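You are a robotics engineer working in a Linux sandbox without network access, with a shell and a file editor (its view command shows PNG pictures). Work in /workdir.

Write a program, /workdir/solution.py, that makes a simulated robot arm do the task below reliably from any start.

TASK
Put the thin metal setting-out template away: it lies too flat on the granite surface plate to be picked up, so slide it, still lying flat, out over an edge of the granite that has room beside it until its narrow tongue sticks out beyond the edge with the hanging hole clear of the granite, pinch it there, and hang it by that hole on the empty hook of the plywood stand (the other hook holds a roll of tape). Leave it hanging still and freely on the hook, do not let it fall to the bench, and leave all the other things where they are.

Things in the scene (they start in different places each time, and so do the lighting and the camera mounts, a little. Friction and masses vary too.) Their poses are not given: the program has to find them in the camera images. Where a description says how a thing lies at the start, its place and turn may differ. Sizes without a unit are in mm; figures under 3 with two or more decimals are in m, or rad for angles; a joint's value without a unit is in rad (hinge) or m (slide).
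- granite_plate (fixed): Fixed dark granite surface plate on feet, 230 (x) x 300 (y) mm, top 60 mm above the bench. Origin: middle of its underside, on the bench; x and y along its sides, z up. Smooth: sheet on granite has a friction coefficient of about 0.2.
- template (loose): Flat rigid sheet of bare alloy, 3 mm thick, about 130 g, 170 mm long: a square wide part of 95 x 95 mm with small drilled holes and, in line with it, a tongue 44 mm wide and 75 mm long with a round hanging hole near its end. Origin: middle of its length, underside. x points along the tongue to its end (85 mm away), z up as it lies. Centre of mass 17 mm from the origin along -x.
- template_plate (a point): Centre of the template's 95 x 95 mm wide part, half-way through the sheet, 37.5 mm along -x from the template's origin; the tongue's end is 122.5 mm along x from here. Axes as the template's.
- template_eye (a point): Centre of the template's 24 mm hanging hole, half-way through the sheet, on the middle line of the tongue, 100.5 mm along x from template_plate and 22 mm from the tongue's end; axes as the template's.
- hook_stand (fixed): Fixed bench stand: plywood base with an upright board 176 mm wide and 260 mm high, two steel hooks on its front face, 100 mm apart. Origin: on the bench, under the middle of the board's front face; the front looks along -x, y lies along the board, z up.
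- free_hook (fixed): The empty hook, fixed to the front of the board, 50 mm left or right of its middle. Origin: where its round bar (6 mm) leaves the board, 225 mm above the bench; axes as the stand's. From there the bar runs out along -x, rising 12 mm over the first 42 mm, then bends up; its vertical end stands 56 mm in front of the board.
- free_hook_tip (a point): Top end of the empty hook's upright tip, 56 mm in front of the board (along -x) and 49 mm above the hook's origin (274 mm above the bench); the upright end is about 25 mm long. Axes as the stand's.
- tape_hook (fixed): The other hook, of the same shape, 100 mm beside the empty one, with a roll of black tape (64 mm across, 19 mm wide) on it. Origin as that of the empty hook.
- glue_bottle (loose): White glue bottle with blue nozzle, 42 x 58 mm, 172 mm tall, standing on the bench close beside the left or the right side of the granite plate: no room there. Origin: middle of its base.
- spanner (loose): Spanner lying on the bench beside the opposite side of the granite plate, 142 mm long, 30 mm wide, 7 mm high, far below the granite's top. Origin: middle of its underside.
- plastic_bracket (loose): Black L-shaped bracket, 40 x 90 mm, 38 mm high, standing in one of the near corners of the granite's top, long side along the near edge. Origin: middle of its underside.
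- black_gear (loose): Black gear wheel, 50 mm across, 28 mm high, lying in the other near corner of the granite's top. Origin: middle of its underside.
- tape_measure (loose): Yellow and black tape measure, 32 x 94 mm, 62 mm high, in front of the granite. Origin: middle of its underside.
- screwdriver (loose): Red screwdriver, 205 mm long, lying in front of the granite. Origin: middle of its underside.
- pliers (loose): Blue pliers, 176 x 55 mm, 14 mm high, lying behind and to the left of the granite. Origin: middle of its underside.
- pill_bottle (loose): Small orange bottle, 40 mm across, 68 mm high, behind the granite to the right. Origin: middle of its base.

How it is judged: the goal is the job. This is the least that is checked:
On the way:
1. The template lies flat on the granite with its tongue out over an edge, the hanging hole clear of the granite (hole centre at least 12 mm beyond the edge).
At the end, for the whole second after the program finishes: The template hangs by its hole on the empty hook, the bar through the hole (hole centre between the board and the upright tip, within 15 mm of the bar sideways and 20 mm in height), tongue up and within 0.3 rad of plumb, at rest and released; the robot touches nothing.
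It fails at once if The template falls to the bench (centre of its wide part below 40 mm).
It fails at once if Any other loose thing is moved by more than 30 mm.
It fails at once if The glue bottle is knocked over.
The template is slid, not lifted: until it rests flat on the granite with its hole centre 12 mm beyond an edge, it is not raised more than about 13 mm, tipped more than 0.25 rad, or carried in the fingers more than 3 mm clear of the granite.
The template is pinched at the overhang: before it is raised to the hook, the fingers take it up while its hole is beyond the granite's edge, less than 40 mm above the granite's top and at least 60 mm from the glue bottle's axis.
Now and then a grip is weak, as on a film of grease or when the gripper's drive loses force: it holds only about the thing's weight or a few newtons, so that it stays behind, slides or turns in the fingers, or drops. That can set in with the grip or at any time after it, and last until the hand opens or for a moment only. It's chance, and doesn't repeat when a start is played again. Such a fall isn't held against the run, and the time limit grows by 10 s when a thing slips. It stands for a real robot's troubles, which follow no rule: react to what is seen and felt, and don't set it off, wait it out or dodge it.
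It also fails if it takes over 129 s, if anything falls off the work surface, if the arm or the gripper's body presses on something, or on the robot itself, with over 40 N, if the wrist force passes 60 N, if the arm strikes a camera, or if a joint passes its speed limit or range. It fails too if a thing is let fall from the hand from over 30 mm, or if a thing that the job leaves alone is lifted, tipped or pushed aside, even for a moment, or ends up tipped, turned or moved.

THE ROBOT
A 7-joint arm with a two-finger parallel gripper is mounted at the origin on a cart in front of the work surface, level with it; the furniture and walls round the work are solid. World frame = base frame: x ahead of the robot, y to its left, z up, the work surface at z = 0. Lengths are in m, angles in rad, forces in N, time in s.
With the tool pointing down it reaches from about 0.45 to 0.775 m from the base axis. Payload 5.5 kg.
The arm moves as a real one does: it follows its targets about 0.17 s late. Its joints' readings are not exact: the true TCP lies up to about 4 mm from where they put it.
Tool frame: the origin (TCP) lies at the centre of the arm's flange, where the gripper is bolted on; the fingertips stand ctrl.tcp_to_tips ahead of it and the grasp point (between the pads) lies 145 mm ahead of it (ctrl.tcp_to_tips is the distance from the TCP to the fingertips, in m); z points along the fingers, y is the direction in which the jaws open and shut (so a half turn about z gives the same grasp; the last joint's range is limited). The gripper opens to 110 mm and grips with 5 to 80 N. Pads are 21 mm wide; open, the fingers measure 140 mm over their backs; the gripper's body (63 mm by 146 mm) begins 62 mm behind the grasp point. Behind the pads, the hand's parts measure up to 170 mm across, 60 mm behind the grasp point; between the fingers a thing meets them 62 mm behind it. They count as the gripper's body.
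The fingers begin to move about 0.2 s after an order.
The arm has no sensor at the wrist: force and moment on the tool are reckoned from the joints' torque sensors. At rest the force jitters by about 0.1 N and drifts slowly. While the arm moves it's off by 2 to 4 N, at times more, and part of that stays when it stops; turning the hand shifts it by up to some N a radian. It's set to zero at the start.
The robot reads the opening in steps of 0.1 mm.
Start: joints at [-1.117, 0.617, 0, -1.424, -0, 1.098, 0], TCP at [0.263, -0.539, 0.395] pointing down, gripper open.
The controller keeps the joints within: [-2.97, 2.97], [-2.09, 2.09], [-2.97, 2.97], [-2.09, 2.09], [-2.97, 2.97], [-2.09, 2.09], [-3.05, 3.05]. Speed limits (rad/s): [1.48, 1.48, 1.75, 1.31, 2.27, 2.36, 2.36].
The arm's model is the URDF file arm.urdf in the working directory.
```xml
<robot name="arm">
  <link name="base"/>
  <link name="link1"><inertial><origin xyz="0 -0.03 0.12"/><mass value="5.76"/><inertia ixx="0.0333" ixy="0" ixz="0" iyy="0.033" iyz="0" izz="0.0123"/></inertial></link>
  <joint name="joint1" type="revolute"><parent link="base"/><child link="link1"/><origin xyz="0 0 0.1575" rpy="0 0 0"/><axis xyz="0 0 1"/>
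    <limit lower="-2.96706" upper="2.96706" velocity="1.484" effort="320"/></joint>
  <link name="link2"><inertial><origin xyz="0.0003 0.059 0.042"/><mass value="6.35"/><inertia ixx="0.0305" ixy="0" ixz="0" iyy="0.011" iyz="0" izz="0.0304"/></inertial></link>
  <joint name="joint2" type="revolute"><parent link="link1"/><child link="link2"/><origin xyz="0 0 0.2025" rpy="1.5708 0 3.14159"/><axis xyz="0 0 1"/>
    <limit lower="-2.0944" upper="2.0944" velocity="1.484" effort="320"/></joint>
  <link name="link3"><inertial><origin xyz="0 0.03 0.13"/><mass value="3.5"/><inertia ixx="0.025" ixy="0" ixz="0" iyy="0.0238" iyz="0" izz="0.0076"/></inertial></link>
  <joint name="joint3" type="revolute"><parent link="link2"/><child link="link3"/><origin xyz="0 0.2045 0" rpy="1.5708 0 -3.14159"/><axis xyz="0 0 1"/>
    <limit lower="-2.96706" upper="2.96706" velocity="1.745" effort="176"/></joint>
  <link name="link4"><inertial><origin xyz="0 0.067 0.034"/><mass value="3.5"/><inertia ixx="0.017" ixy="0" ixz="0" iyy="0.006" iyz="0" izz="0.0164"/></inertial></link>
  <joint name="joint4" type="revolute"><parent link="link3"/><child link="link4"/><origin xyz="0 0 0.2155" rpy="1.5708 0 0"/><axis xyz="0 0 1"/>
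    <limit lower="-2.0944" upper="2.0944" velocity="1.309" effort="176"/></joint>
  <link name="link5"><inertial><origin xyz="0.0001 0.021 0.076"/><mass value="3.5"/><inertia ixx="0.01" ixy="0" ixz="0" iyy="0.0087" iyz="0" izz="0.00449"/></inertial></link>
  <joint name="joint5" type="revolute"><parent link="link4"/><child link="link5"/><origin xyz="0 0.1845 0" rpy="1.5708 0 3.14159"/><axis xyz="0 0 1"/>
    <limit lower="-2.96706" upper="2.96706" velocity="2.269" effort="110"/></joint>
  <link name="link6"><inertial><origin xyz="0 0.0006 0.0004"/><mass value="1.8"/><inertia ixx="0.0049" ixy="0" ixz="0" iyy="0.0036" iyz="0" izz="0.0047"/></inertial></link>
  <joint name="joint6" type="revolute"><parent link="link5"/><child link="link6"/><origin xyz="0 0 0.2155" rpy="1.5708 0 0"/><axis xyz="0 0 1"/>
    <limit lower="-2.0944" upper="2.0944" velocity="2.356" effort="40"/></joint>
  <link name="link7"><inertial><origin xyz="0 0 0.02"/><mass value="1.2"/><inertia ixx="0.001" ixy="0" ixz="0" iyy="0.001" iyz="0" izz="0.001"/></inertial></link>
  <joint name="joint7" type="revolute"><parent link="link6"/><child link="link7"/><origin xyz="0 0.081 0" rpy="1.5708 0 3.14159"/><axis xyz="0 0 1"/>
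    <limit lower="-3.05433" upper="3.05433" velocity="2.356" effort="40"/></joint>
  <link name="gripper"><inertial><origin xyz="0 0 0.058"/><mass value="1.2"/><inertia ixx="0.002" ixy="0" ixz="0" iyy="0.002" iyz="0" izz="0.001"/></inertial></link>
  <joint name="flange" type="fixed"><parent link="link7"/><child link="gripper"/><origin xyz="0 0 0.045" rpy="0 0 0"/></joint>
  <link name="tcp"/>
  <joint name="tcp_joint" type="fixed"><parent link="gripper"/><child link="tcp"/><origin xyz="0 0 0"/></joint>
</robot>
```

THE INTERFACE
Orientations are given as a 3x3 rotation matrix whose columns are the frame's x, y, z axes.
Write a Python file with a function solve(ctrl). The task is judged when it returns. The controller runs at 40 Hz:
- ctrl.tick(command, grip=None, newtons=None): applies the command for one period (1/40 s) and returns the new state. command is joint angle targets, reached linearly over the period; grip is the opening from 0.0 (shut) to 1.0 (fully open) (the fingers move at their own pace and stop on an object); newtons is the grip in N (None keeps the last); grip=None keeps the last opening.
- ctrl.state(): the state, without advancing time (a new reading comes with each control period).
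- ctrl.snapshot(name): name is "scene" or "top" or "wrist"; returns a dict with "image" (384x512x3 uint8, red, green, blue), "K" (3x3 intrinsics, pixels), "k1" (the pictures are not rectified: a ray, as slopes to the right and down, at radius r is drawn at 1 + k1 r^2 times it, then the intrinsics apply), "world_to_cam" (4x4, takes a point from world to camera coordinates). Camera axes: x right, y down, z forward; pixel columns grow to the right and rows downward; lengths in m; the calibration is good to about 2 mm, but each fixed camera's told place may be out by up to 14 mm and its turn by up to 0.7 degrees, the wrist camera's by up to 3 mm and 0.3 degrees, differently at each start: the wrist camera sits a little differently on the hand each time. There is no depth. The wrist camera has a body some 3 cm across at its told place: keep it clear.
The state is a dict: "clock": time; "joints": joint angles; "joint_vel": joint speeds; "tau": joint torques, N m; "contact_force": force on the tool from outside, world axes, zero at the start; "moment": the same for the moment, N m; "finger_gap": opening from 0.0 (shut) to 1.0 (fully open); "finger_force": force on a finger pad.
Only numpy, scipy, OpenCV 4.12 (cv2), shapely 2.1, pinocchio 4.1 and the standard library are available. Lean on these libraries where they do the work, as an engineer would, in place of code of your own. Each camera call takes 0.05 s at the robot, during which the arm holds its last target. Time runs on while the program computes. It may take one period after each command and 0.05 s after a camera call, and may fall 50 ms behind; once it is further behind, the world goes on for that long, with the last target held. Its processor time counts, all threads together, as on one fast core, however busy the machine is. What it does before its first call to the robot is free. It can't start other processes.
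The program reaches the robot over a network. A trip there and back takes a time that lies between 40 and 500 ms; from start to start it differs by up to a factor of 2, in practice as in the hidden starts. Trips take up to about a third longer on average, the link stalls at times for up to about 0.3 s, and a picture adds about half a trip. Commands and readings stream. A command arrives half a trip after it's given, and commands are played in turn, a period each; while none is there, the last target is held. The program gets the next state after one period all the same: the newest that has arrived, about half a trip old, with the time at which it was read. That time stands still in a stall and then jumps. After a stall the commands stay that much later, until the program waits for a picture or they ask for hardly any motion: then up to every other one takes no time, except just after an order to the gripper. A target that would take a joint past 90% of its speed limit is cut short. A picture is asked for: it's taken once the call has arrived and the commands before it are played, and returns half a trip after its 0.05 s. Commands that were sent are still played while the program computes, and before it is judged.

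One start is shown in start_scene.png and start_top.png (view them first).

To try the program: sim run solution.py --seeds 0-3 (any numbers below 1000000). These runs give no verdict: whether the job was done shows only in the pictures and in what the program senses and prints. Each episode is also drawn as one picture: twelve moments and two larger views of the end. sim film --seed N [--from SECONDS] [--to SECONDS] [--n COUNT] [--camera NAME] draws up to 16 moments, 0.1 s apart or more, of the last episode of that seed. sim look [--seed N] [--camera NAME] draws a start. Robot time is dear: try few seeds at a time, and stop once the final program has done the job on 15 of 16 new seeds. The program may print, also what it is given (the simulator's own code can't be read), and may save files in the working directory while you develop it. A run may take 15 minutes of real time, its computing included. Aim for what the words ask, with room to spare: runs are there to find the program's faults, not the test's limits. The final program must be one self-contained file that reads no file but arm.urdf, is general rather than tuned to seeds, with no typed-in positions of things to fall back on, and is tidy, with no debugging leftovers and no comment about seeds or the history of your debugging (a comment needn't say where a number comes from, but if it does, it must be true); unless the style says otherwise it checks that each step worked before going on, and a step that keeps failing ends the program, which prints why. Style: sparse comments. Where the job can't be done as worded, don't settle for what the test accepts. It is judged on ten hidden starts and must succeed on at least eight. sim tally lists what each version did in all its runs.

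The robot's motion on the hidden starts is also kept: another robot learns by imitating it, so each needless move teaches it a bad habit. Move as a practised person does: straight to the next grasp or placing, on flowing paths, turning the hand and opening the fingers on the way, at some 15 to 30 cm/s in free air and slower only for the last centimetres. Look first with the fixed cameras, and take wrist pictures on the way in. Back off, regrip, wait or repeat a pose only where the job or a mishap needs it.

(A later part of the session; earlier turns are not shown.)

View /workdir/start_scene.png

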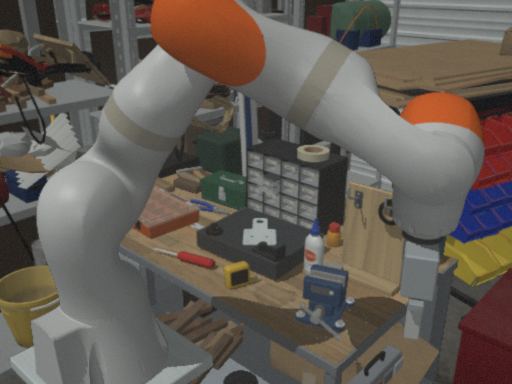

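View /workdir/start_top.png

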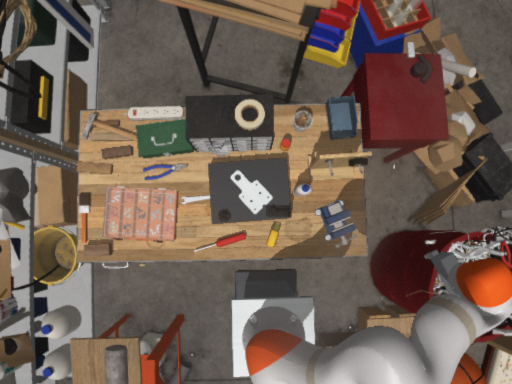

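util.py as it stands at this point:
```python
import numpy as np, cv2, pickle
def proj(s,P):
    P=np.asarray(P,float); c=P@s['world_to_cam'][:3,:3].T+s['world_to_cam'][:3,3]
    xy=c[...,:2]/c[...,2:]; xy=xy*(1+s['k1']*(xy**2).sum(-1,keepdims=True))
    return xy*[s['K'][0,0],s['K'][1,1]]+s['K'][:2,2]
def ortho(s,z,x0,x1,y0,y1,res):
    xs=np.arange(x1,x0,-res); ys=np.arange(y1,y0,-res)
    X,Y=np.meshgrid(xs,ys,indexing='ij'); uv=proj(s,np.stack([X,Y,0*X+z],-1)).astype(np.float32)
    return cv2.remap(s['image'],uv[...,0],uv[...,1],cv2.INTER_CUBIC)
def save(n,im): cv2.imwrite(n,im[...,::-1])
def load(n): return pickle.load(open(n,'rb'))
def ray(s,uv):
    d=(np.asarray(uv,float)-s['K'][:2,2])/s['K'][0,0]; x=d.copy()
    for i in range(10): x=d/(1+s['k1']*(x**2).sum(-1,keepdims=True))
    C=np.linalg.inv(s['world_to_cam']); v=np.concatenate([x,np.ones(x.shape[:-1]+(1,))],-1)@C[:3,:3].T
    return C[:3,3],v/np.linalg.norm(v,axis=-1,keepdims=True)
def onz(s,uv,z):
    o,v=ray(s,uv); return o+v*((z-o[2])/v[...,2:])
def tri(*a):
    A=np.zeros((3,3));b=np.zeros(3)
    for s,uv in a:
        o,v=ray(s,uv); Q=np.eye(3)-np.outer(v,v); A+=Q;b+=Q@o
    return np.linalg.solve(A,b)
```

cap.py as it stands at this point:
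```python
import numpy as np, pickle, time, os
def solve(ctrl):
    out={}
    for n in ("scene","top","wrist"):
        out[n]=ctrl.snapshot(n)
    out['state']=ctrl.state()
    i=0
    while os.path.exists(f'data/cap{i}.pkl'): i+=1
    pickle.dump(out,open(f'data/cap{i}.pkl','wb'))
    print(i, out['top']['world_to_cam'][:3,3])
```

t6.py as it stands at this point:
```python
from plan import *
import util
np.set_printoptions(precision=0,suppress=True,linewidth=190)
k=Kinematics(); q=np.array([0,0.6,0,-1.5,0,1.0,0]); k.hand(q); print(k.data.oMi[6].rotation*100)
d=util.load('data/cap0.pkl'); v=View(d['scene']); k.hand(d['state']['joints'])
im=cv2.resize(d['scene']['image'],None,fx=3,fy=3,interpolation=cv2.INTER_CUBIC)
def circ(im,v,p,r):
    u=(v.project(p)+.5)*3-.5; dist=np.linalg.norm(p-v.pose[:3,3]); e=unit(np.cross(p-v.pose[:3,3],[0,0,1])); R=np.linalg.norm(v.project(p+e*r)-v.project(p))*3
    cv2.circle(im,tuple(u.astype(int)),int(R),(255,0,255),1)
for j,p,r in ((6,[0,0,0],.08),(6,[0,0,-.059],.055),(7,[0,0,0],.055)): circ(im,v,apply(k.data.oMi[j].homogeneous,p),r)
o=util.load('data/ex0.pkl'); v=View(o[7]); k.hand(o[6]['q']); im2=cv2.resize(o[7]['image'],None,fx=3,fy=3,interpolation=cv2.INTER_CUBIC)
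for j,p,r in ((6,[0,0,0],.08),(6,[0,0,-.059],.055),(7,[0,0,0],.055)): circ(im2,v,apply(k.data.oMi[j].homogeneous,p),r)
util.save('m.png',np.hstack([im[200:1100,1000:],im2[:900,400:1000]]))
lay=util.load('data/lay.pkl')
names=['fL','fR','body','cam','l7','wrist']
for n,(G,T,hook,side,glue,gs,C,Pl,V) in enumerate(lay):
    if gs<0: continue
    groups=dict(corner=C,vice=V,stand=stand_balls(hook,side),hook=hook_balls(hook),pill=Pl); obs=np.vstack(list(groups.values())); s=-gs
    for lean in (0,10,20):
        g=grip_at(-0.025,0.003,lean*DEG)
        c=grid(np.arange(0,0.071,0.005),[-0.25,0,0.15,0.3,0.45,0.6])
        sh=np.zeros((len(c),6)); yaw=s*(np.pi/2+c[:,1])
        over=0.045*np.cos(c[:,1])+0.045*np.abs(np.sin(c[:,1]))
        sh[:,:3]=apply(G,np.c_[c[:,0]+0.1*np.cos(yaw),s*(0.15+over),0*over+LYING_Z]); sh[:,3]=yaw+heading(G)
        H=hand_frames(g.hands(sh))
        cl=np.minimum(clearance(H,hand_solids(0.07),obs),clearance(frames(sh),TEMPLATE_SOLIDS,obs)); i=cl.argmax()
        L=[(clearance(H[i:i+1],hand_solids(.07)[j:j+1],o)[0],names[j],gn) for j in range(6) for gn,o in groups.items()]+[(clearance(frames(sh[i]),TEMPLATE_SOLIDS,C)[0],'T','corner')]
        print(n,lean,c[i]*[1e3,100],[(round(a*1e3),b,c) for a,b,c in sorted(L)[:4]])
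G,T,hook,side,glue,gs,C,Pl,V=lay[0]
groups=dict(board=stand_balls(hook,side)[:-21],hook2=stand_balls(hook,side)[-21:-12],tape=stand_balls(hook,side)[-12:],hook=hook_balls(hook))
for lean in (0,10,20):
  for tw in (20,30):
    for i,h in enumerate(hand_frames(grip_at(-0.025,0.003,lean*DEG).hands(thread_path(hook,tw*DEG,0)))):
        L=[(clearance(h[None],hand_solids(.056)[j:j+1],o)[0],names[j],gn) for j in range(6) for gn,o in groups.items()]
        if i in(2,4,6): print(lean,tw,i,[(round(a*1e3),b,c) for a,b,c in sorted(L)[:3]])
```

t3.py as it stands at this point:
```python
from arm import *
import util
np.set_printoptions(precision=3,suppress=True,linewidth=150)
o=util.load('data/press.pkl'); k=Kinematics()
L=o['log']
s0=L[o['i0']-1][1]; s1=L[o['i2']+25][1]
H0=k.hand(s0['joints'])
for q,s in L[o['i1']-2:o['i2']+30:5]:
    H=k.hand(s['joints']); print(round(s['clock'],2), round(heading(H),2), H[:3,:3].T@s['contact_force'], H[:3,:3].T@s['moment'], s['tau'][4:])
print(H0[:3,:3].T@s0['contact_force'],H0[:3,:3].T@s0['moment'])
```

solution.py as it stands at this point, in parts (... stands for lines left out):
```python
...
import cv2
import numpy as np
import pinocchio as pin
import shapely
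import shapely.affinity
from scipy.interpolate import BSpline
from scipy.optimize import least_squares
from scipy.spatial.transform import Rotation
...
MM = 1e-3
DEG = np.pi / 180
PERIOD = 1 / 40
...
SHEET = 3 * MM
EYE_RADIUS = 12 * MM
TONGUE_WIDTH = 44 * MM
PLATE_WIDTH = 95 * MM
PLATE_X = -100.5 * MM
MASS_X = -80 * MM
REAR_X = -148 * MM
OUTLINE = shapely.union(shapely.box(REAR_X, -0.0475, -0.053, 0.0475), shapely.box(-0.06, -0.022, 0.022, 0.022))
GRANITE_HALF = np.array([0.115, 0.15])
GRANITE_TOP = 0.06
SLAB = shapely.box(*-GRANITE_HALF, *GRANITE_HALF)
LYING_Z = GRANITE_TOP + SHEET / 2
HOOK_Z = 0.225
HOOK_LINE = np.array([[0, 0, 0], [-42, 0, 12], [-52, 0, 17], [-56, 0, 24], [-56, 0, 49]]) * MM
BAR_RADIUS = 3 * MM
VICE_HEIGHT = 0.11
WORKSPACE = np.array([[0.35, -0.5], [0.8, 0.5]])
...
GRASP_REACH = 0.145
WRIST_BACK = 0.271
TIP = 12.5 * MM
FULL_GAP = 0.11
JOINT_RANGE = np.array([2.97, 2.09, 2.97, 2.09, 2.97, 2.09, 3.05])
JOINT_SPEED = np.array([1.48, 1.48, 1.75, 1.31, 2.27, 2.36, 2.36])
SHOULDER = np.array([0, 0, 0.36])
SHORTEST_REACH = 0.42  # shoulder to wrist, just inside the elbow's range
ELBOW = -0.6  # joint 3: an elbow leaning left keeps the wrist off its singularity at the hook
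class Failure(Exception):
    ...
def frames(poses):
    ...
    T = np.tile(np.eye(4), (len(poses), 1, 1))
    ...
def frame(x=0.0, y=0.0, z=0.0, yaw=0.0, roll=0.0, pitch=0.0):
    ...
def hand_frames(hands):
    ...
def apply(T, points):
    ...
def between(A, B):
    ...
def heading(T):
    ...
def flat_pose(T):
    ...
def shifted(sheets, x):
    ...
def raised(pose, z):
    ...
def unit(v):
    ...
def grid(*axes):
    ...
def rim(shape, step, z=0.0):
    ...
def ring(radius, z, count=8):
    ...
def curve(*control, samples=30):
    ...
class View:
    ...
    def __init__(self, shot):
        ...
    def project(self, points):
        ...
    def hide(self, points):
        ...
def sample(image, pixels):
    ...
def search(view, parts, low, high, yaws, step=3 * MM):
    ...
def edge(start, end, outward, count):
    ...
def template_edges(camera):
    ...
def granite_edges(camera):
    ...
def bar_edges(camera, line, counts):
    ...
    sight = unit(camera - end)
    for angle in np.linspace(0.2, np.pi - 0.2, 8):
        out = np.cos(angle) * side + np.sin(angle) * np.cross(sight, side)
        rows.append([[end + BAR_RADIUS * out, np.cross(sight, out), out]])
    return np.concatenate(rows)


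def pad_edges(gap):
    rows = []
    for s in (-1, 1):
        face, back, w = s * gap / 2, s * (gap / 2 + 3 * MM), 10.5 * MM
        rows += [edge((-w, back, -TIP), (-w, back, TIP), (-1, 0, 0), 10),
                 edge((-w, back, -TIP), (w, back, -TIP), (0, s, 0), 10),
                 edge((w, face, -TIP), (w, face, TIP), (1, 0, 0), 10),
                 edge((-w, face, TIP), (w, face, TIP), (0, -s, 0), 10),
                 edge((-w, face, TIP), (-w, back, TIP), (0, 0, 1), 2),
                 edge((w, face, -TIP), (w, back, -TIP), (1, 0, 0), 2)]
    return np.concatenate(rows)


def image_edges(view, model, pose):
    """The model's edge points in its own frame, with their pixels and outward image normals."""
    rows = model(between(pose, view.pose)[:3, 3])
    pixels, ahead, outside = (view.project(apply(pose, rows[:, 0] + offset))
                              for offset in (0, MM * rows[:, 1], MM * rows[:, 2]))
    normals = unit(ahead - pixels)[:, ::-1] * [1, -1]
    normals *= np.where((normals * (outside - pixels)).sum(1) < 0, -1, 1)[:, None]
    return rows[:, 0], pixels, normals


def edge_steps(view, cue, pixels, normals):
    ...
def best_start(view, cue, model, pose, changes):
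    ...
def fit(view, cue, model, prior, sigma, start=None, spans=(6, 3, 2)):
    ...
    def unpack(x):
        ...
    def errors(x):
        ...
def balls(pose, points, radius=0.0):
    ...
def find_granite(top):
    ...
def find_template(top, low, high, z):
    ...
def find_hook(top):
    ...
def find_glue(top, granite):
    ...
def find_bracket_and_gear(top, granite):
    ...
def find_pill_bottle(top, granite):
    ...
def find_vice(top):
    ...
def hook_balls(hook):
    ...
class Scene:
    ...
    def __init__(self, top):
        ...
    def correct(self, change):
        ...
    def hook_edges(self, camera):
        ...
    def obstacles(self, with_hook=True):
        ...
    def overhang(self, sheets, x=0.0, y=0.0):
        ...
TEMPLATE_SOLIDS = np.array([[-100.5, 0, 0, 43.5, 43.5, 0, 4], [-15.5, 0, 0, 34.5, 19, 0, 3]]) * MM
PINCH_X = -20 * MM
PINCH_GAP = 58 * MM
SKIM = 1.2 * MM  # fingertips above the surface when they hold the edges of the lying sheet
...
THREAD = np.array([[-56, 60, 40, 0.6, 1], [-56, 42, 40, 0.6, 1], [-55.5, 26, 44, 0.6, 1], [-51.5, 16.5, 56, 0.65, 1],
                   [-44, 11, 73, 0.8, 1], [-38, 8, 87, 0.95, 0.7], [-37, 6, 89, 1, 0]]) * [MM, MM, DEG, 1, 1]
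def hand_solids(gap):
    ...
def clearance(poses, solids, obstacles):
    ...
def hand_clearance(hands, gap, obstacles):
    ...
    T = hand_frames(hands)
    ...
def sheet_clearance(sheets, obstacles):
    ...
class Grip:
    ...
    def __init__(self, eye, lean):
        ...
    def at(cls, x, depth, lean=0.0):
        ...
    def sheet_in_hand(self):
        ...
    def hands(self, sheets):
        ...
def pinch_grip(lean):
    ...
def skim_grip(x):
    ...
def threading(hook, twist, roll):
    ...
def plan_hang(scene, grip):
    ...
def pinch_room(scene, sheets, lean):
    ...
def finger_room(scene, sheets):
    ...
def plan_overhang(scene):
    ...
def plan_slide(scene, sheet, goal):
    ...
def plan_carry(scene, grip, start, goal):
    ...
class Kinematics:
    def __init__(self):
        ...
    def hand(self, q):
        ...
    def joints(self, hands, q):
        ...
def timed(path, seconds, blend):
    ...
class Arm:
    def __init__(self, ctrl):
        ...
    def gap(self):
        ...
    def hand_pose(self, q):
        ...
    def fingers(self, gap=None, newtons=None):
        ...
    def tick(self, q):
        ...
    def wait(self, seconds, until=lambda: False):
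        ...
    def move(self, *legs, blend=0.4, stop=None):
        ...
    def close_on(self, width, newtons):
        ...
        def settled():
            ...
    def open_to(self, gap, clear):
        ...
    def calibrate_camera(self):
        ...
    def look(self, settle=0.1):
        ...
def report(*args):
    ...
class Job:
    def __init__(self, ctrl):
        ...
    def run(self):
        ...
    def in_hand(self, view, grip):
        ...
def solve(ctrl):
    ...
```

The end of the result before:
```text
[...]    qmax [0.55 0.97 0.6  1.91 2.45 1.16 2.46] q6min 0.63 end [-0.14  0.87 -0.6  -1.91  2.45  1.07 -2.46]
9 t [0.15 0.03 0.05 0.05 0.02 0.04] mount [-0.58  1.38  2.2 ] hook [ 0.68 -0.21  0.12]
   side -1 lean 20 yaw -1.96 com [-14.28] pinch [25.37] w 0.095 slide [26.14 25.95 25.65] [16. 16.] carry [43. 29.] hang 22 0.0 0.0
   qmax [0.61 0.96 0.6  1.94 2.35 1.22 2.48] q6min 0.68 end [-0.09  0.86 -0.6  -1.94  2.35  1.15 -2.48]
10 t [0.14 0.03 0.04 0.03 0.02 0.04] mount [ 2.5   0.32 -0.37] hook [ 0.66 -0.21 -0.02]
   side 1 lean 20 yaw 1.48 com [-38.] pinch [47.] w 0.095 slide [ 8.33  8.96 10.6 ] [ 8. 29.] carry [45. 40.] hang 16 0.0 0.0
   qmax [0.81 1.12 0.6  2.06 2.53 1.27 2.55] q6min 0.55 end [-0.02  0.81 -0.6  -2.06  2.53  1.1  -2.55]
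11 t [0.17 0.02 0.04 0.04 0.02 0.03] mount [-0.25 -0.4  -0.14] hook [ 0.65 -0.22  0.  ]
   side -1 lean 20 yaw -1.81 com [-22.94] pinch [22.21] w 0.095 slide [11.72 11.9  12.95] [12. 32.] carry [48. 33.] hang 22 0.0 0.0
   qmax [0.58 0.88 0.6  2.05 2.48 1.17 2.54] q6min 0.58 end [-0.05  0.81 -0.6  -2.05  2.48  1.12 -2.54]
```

```bash
cd /workdir; cat > t8.py <<'E'
from solution import *
import util
np.set_printoptions(precision=2,suppress=True,linewidth=190)
k=Kinematics()
def go(shot,q,gap,draw=False):
    v=View(shot); hand=k.hand(q); pads=pad_edges(gap); shifts=np.arange(-4,4.1,1)*MM
    st=best_start(v,-v.grey,lambda _:pads,hand,grid(shifts,shifts,shifts[::2],[0],[0],[0]))
    P,sh=fit(v,-v.grey,lambda _:pads,hand,(.003,.003,.003,0,0,0),st,spans=(3,2))
    pts,px,n=image_edges(v,lambda _:pads,P); off=np.arange(-3,3.01,.1)
    steps,_=edge_steps(v,-v.grey,px[:,None]+off[:,None]*n[:,None],n[:,None]); w=np.maximum(steps-.6*steps.max(1,keepdims=True),0)+1e-9; r=w@off/w.sum(1)
    idx=np.cumsum([0]+[10,10,10,10,2,2]*2)
    print(between(hand,P)[:3,3]*1e3,round(sh,2),np.array([np.median(r[a:b]) for a,b in zip(idx,idx[1:])]))
    im=cv2.resize(shot['image'],None,fx=6,fy=6,interpolation=cv2.INTER_NEAREST)
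    for u in (px+.5)*6-.5: cv2.circle(im,tuple(u.round().astype(int)),1,(255,0,255),-1)
    return np.hstack([im[1400:2000,650:1000],im[1400:2000,2200:2550]])
ims=[]
for i in range(12):
    d=util.load(f'data/cap{i}.pkl'); ims.append(go(d['wrist'],d['state']['joints'],d['state']['finger_gap']*.11))
util.save('m.png',np.vstack([np.hstack(ims[:2]),np.hstack(ims[5:7])]))
o=util.load('data/ex0.pkl'); print()
for j in (2,3,4,5,6,8): go(o[j],o[j]['q'],.10995)
go(o[9],o[9]['q'],.055)
o=util.load('data/press.pkl')
for n in 'BCD': go(o[n],o[n]['state']['joints'],o[n]['state']['finger_gap']*.11)
E
python t8.py
```

View /workdir/m.png

```text
[-0.79  2.62 -1.47] 0.99 [ 0.07  0.56 -0.15  1.    0.7   0.32 -0.06  0.64 -0.09  0.72  0.8   0.64]
[-0.42 -0.33 -1.84] 0.93 [ 0.02  0.43 -0.25  1.15  0.79  0.04 -0.23  0.56  0.06  0.47  0.52  1.24]
[ 0.31  0.23 -0.62] 0.95 [-0.2   0.71  0.03  0.66  0.08  1.45  0.2   0.37 -0.42  0.83  1.46 -0.01]
[-2.16  0.53 -2.21] 0.99 [ 0.05  0.51 -0.09  0.94  0.52  0.11 -0.12  0.54 -0.1   0.62  0.69  0.64]
[-2.51  0.54  1.33] 0.94 [ 0.1   0.41 -0.33  1.17  1.52  0.07 -0.14  0.62 -0.02  0.59  1.55  0.97]
[-4.   -0.1   0.34] 0.98 [-0.16  0.63 -0.07  0.75  0.31  1.16  0.18  0.3  -0.4   0.65  1.85  0.18]
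[-1.94 -0.3  -3.14] 0.95 [-0.07  0.47 -0.25  1.11  0.9   0.14 -0.16  0.55 -0.07  0.64  0.69  0.66]
[-1.89  1.41 -1.68] 1.0 [ 0.11  0.48 -0.2   1.05  0.57  0.34 -0.11  0.63 -0.07  0.7   0.59  0.67]
[-1.21  1.69 -1.67] 0.98 [-0.21  0.7   0.03  0.61 -0.03  0.9   0.2   0.39 -0.53  0.94  1.35 -0.51]
[-1.96 -0.58 -1.71] 1.0 [-0.01  0.66 -0.11  0.91  0.53  0.5   0.14  0.55 -0.12  0.77  1.    0.49]
[-0.21  2.5   0.44] 0.99 [-0.01  0.5  -0.16  1.1   0.96  0.19 -0.12  0.56 -0.03  0.61  0.77  0.83]
[ 0.42 -0.25  0.02] 1.0 [-0.18  0.65  0.1   0.66  0.62  1.22  0.09  0.5  -0.35  0.74  0.97 -0.04]

[-0.66  2.45 -1.53] 0.98 [ 0.02  0.47 -0.11  0.98  0.56  0.26 -0.05  0.54 -0.18  0.74  0.8   0.46]
[-0.8   2.22 -1.65] 0.93 [ 0.03  0.42 -0.1   1.02  0.92  0.16 -0.13  0.58 -0.13  0.7   0.89  0.65]
[-0.74  2.55 -1.44] 0.99 [ 0.11  0.59 -0.21  0.98  1.31  0.25 -0.06  0.71 -0.08  0.71  0.69  0.75]
[-0.76  2.55 -1.38] 0.94 [ 0.23  0.72 -0.18  0.8   1.47  0.65  0.08  0.61 -0.17  0.87  1.01  0.46]
[-0.87  1.63 -1.38] 0.98 [ 0.2   0.65 -0.29  0.94  1.43  0.31 -0.05  0.71 -0.08  0.76  0.88  0.95]
[-0.8   2.65 -1.97] 0.86 [ 0.41  0.79 -0.06  0.79  1.47  1.59  0.05  0.72 -0.12  0.75  0.98  0.67]
[-0.62  1.81 -0.02] 0.99 [0.12 0.5  0.09 0.68 1.14 0.44 0.13 0.33 0.02 0.42 0.9  1.08]
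[ 0.16  2.55 -1.08] 0.98 [ 0.11  0.35  0.08  0.44  0.98  0.56  0.05  0.32 -0.06  0.54  2.79  0.52]
[-0.51  2.47 -1.67] 0.98 [0.03 0.29 0.05 0.31 1.22 0.28 0.06 0.21 0.02 0.26 0.95 0.79]
[-0.48  2.54 -0.29] 0.99 [-0.    0.35 -0.07  0.65  0.88  0.39  0.05  0.3   0.01  0.38  0.87  0.98]
```

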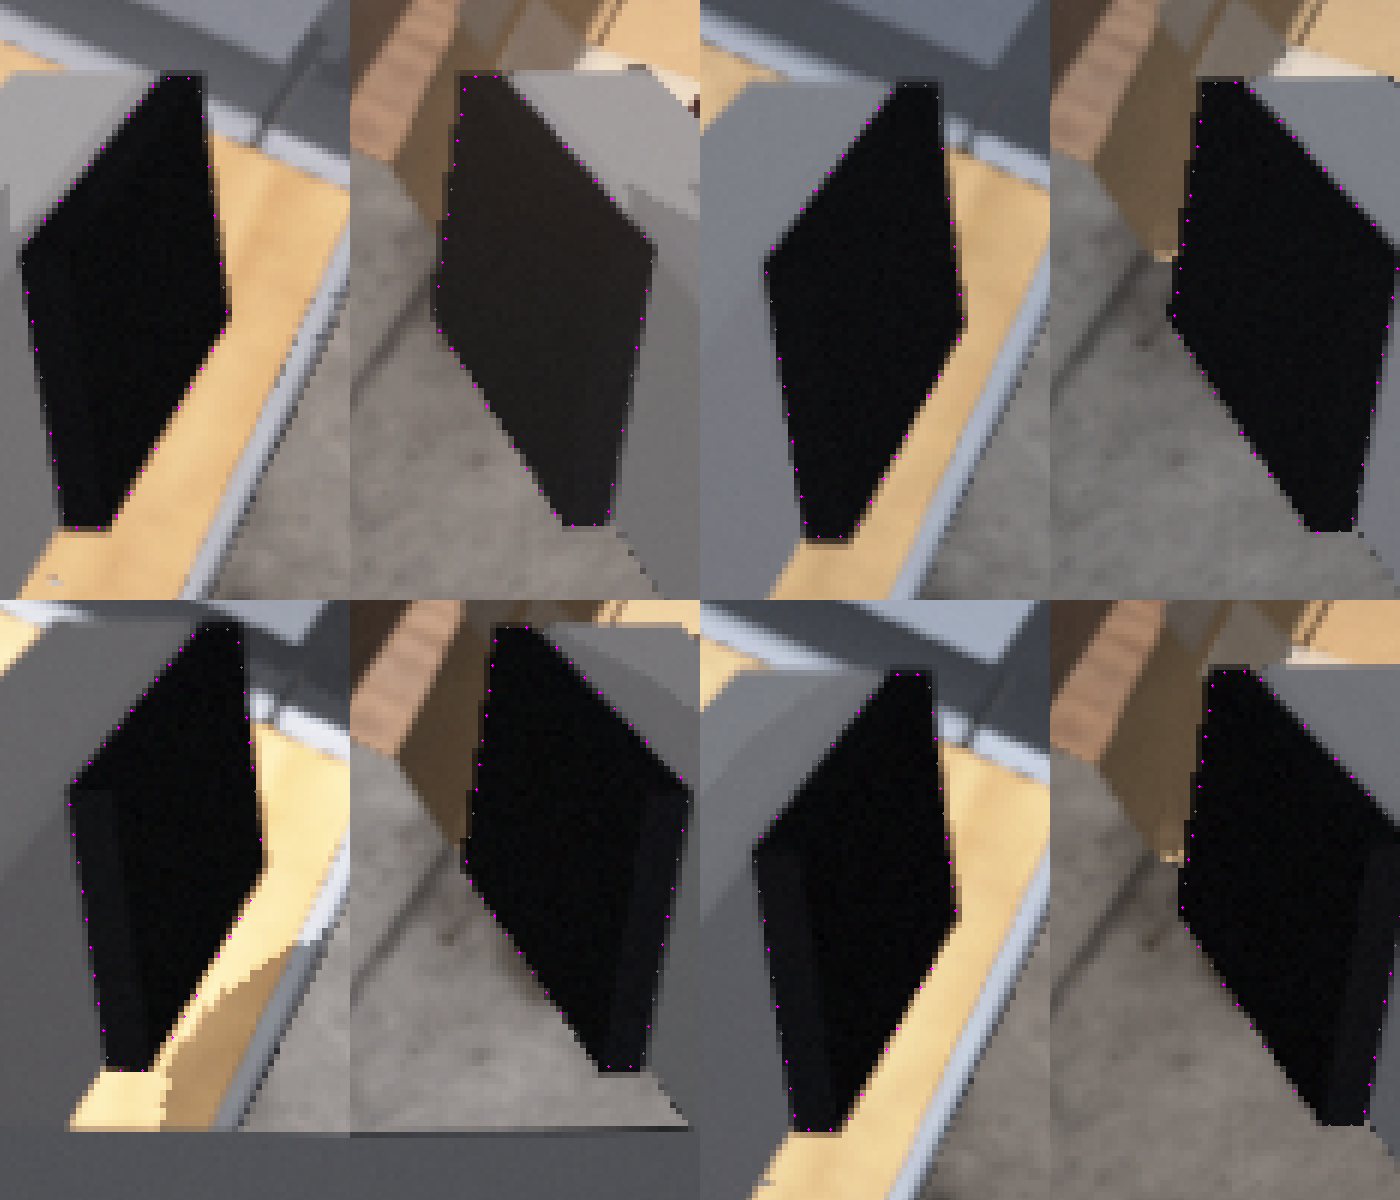

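```bash
cd /workdir; cat > t9.py <<'E'
from solution import *
import util
np.set_printoptions(precision=2,suppress=True,linewidth=190)
k=Kinematics()
d=util.load('data/cap0.pkl'); told=between(k.hand(d['state']['joints']),View(d['wrist']).pose); print(told*1e3)
o=util.load('data/ex0.pkl'); p=util.load('data/press.pkl')
T0=frame(0.5827,0.0968,0.062,-0.033)
for name,s,gap in [('6',o[6],.11),('8',o[8],.11),('9',o[9],.055),('B',p['B'],.05),('C',p['C'],.05)]:
    v=View(s); hand=v.pose@np.linalg.inv(told); v.pose=hand@frame(0.0,-.0025,0.0)@told
    for sg in (-1,1): v.hide(apply(hand,grid([-.012,.012],sg*(gap/2+np.array([0,.016])),[-.07,TIP+MM])))
    v.hide(apply(hand, grid([-0.033, 0.03], [-0.085, 0.085], [-0.071])))
    sh=np.arange(-.012,.0121,.001); st=best_start(v,v.metal,template_edges,T0,grid(sh,sh,[0],[0],[0],[0]))
    for sig in (0.003,0.05):
        T,share=fit(v,v.metal,template_edges,st,(.01,.01,.01,.05,sig,sig))
        print(name,round(v.pose[2,3]-.062,3),apply(T,[-.09,0,0])*1e3,T[:2,2]/DEG,round(share,2))
    pts,px,n=image_edges(v,template_edges,T); off=np.arange(-3,3.01,.1)
    steps,cl=edge_steps(v,v.metal,px[:,None]+off[:,None]*n[:,None],n[:,None]); w=np.maximum(steps-.6*steps.max(1,keepdims=True),0)+1e-9; r=w@off/w.sum(1); r[~cl[:,30]]=np.nan
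    idx=np.cumsum([0,7,7,7,7,8]+[18,4,22,7]*2); print('    ',np.array([np.nanmedian(r[a:b]) for a,b in zip(idx,idx[1:])]))
# joint pad geometry
def pads(gap,f,b,w,t,g):
    rows=[]
    for s in (-1,1):
        face,back=s*(gap/2+g),s*(gap/2+t)
        rows+=[edge((-w,back,b),(-w,back,f),(-1,0,0),10),edge((-w,back,b),(w,back,b),(0,s,0),10),edge((w,face,b),(w,face,f),(1,0,0),10),edge((-w,face,f),(w,face,f),(0,-s,0),10),edge((-w,face,f),(-w,back,f),(0,0,1),2),edge((w,face,b),(w,back,b),(1,0,0),2)]
    return np.concatenate(rows)
obs=[]
L=[(util.load(f'data/cap{i}.pkl')['wrist'],.10995,i) for i in range(12)]+[(o[j],.10995,0) for j in (2,3,4,6)]+[(o[9],.055,0)]+[(p[n],.05,0) for n in 'BCD']
for s,gap,i in L:
    v=View(s); v.pose=told.copy(); m=lambda _:pad_edges(gap); shifts=np.arange(-4,4.1,1)*MM
    st=best_start(v,-v.grey,m,np.eye(4),grid(shifts,shifts,shifts[::2],[0],[0],[0])); P,sh=fit(v,-v.grey,m,np.eye(4),(.003,.003,.003,0,0,0),st,spans=(3,2))
    pts,px,n=image_edges(v,m,P); off=np.arange(-3,3.01,.1)
    steps,cl=edge_steps(v,-v.grey,px[:,None]+off[:,None]*n[:,None],n[:,None]); w=np.maximum(steps-.6*steps.max(1,keepdims=True),0)+1e-9; r=w@off/w.sum(1)
    obs.append((v,gap,i,px+r[:,None]*n,n,steps.max(1)>15))
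def res(x):
    b,w,t,g,bl=x[:5]; M=x[5:].reshape(12,6); out=[(M/[1.5,1.5,1.5,3,3,3]).ravel()*.3]
    for v,gap,i,f,n,good in obs:
        out.append((((v.project(apply(frame(*M[i]*MM),pads(gap,TIP,b*MM,w*MM,t*MM,g*MM)[:,0]))-f)*n).sum(1)+bl)[good])
    return np.concatenate(out)
r=least_squares(res,np.r_[-12.5,10.5,3,0,0,np.zeros(72)],loss='soft_l1',f_scale=.3); print(r.x[:5]); print(r.x[5:].reshape(12,6),r.x[5:].reshape(12,6).mean(0), np.median(np.abs(r.fun)))
E
python t9.py 2>&1 | grep -v Warn
```

```text
  idx=np.cumsum([0,7,7,7,7,8]+[18,4,22,7]*2); print('    ',np.array([np.nanmedian(r[a:b]) for a,b in zip(idx,idx[1:])]))
[[    0.72   957.19   289.46   -76.03]
 [-1000.       0.76    -0.02     4.87]
 [   -0.24  -289.46   957.19  -124.77]
 [    0.       0.       0.    1000.  ]]
6 0.349 [493.5  100.74  63.29] [-0.1   0.02] 1.0
6 0.349 [493.45 100.75  63.52] [-0.7   0.23] 1.0
     [ 0.11  0.17  0.26  0.19  0.01  0.16 -0.01  0.07  0.15  0.09 -0.12  0.1   0.12]
8 0.226 [493.79 100.09  63.17] [-0.23 -0.01] 1.0
8 0.226 [493.76 100.04  63.09] [-0.56 -0.34] 1.0
     [ 0.05  0.28  0.17  0.12  0.15  0.04 -0.37 -0.05   nan  0.06 -0.31 -0.02   nan]
9 0.374 [491.83 100.93  63.48] [ 0.16 -0.75] 1.0
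9 0.374 [491.89 100.86  63.38] [ 0.67 -0.89] 1.0
     [-0.22 -0.57 -0.41 -0.53 -0.21 -0.43 -0.07 -0.31 -0.26 -0.4  -0.35 -0.34 -0.36]
B 0.283 [493.15  99.69  63.77] [-0.42  0.04] 1.0
B 0.283 [493.25  99.74  63.39] [-0.65  0.78] 1.0
     [-0.41 -0.16 -0.53 -0.08   nan  0.05   nan -0.08 -0.13  0.01 -0.17 -0.03 -0.18]
C 0.191 [493.49  99.34  62.19] [-0.03  0.  ] 1.0
C 0.191 [493.44  99.44  62.6 ] [-0.39  0.93] 1.0
     [  nan   nan   nan   nan   nan  0.01   nan -0.01  0.    0.1   0.    0.04 -0.02]
[-13.68  10.35   2.68  -0.24   0.11]
[[-1.2   2.63 -1.26 -0.88 -0.98 -0.35]
 [-0.8  -0.33 -1.62 -0.96 -4.18  0.53]
 [-0.14  0.22 -0.44  3.65  1.33  0.43]
 [-2.55  0.52 -1.97  0.61 -2.7   2.16]
 [-2.93  0.59  1.57 -2.23 -1.64 -0.98]
 [-4.44 -0.12  0.52  3.6  -0.11 -1.37]
 [-2.34 -0.28 -2.88 -0.56 -1.91  1.86]
 [-2.29  1.46 -1.46 -1.43 -0.31  1.63]
 [-1.67  1.66 -1.43  3.93  1.45  0.69]
 [-2.39 -0.56 -1.51  0.74 -0.22 -0.61]
 [-0.61  2.49  0.66 -0.2  -2.65  0.59]
 [ 0.01 -0.2   0.2   1.43  2.6   0.59]] [-1.78  0.67 -0.8   0.64 -0.78  0.43] 0.08426978303869012
```

```bash
cd /workdir; python - <<'E'
s=open('solution.py').read()
a=s.index("def pad_edges"); b=s.index("def image_edges")
s=s[:a]+'''def pad_edges(gap):
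    rows = []
    for s in (-1, 1):
        face, back, w, heel = s * (gap / 2 - 0.2 * MM), s * (gap / 2 + 2.8 * MM), 10.5 * MM, -13.5 * MM
        rows += [edge((-w, back, heel), (-w, back, TIP), (-1, 0, 0), 12),
                 edge((-w, back, heel), (w, back, heel), (0, s, 0), 16),
                 edge((w, face, heel), (w, face, TIP), (1, 0, 0), 12),
                 edge((-w, face, TIP), (w, face, TIP), (0, -s, 0), 16)]
    return np.concatenate(rows)


'''+s[b:]
open('solution.py','w').write(s)
E
cat > wrap.py <<'E'

import pickle as _pk, os as _os, traceback as _tb
_solve = solve
class _Rec:
    def __init__(s, c): s.c=c; s.shots=[]; s.log=[]; s.tcp_to_tips=c.tcp_to_tips
    def state(s): return s.c.state()
    def tick(s, q, **k):
        st=s.c.tick(q, **k); s.log.append((q,k,st)); return st
    def snapshot(s, n):
        r=s.c.snapshot(n); s.shots.append((n,r,s.c.state(),len(s.log))); return r
def solve(ctrl):
    r=_Rec(ctrl)
    try: _solve(r)
    except Exception: print(_tb.format_exc())
    name='data/r%06d.pkl'%(int(abs(r.shots[0][1]['world_to_cam'][0,3])*1e7)%1000000)
    _pk.dump((r.shots,r.log),open(name,'wb')); print('saved',name)
E
cat > touch.py <<'E'

_close=Arm.close_on
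def _touch(self,width,newtons):
    if width>0.09 and not hasattr(self,'touched'):
        self.touched=1; p=self.pose.copy(); self.wait(0.8); f0=self.state['contact_force']
        for i in range(1,12):
            self.move((curve(self.pose,raised(p,-0.0003*i),samples=2),0.01),blend=0.1); self.wait(0.7); f=self.state['contact_force'][2]-f0[2]
            if f>2: break
        print('TOUCH clearance mm',round(0.3*i-f/40,2),round(f,1))
        self.move((curve(self.pose,p,samples=2),0.01),blend=0.1)
    return _close(self,width,newtons)
Arm.close_on=_touch
E
cat solution.py touch.py wrap.py > dev.py; sim run dev.py --seeds 1
```

```text
seed 1: ran (35.04 s, 0.79 s of it while the program computed)
  peaks (forces smoothed over 0.04 s; joint_speed as a share of its limit): {'wrist_N': 6.49, 'joint_speed': 0.69}
  printed:
    mount [0.0026 0.0007 0.0015] 0.0
    sheet [0.5828 0.0969 0.062 ] -0.0331 1.0 [ 0.0093 -0.0153  0.0005]
    granite [5.193e-01 1.040e-01 5.000e-04 1.026e-01 0.000e+00 0.000e+00] [ 0.0007 -0.0005  0.     -0.0024  0.      0.    ] 0.6506
    hook [ 0.6794 -0.1546  0.2255 -0.0667  0.      0.    ] 1 -1
    goal [ 0.5369 -0.1031  0.062  -1.9182  0.      0.    ] 0.3491 0.095 4.2083
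    TOUCH clearance mm 1.04 6.4
    held True 0.0943 [ 0.2577 -0.234  -1.2678] 10.55
    slid 0.0943 12.575
    at edge [ 0.0011 -0.0002 -0.      0.0056  0.      0.    ] 0.8235 [0.0581] [0.0085]
    pinched True 0.0432 30.0012 16.3917
    in hand [ 0.     -0.0001  0.0008] 0.1874 0.9318 0.0432 29.9999
    in hand [ 0.     -0.      0.0007] 0.1743 0.7955 0.0432 30.0001
    hook [ 0.0033  0.0018 -0.0008 -0.0141  0.      0.    ] 0.6854 19.9583
    thread [ 0.6449 -0.15    0.2327 -0.0145  0.     -1.5184] 0.0222
    in hand [-0.      0.      0.0002] -0.5139 0.8864 0.0434 14.9999
    hook [ 0.0245  0.0026 -0.0208  0.0531  0.      0.    ] 0.3421 23.8
    0 [ 0.2468 -0.0732  0.4469]
    1 [ 0.6119 -0.0707  0.692 ]
    2 [ 0.6804 -0.0728  0.7495]
    3 [ 1.3169 -0.4921  4.629 ]
    29.3083 [-0.0414  0.0068  0.0006] [-0.0933  0.041   0.054 ] 0.1812
    29.7583 [-0.0426  0.0065  0.0028] [-0.112   0.0397  0.0645] 0.2101
    30.2083 [-0.0414  0.0052  0.0026] [-0.0845  0.0324  0.0746] 0.1014
    30.6667 [-0.0457  0.0035  0.0146] [-0.0768  0.0186  0.088 ] 0.1029
    31.125 [-0.0408  0.0069  0.0012] [-0.0926  0.0451  0.0753] 0.1812
    31.575 [-0.0407  0.0067 -0.0001] [-0.0966  0.0432  0.0823] 0.1522
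    32.025 [-0.0425  0.006   0.0035] [-0.0856  0.0371  0.0525] 0.1667
    32.525 [-0.0401  0.0046  0.0007] [-0.0492  0.0351  0.2172] 0.0887
    33.025 [-0.0421  0.0043  0.0033] [-0.0451  0.0321  0.1699] 0.1301
    33.525 [-0.0425  0.0063  0.0029] [-0.0808  0.0405  0.0609] 0.1957
    saved data/r760307.pkl
seed 1 drawn, picture: /workdir/pics/film_15_1.png
1 run
```

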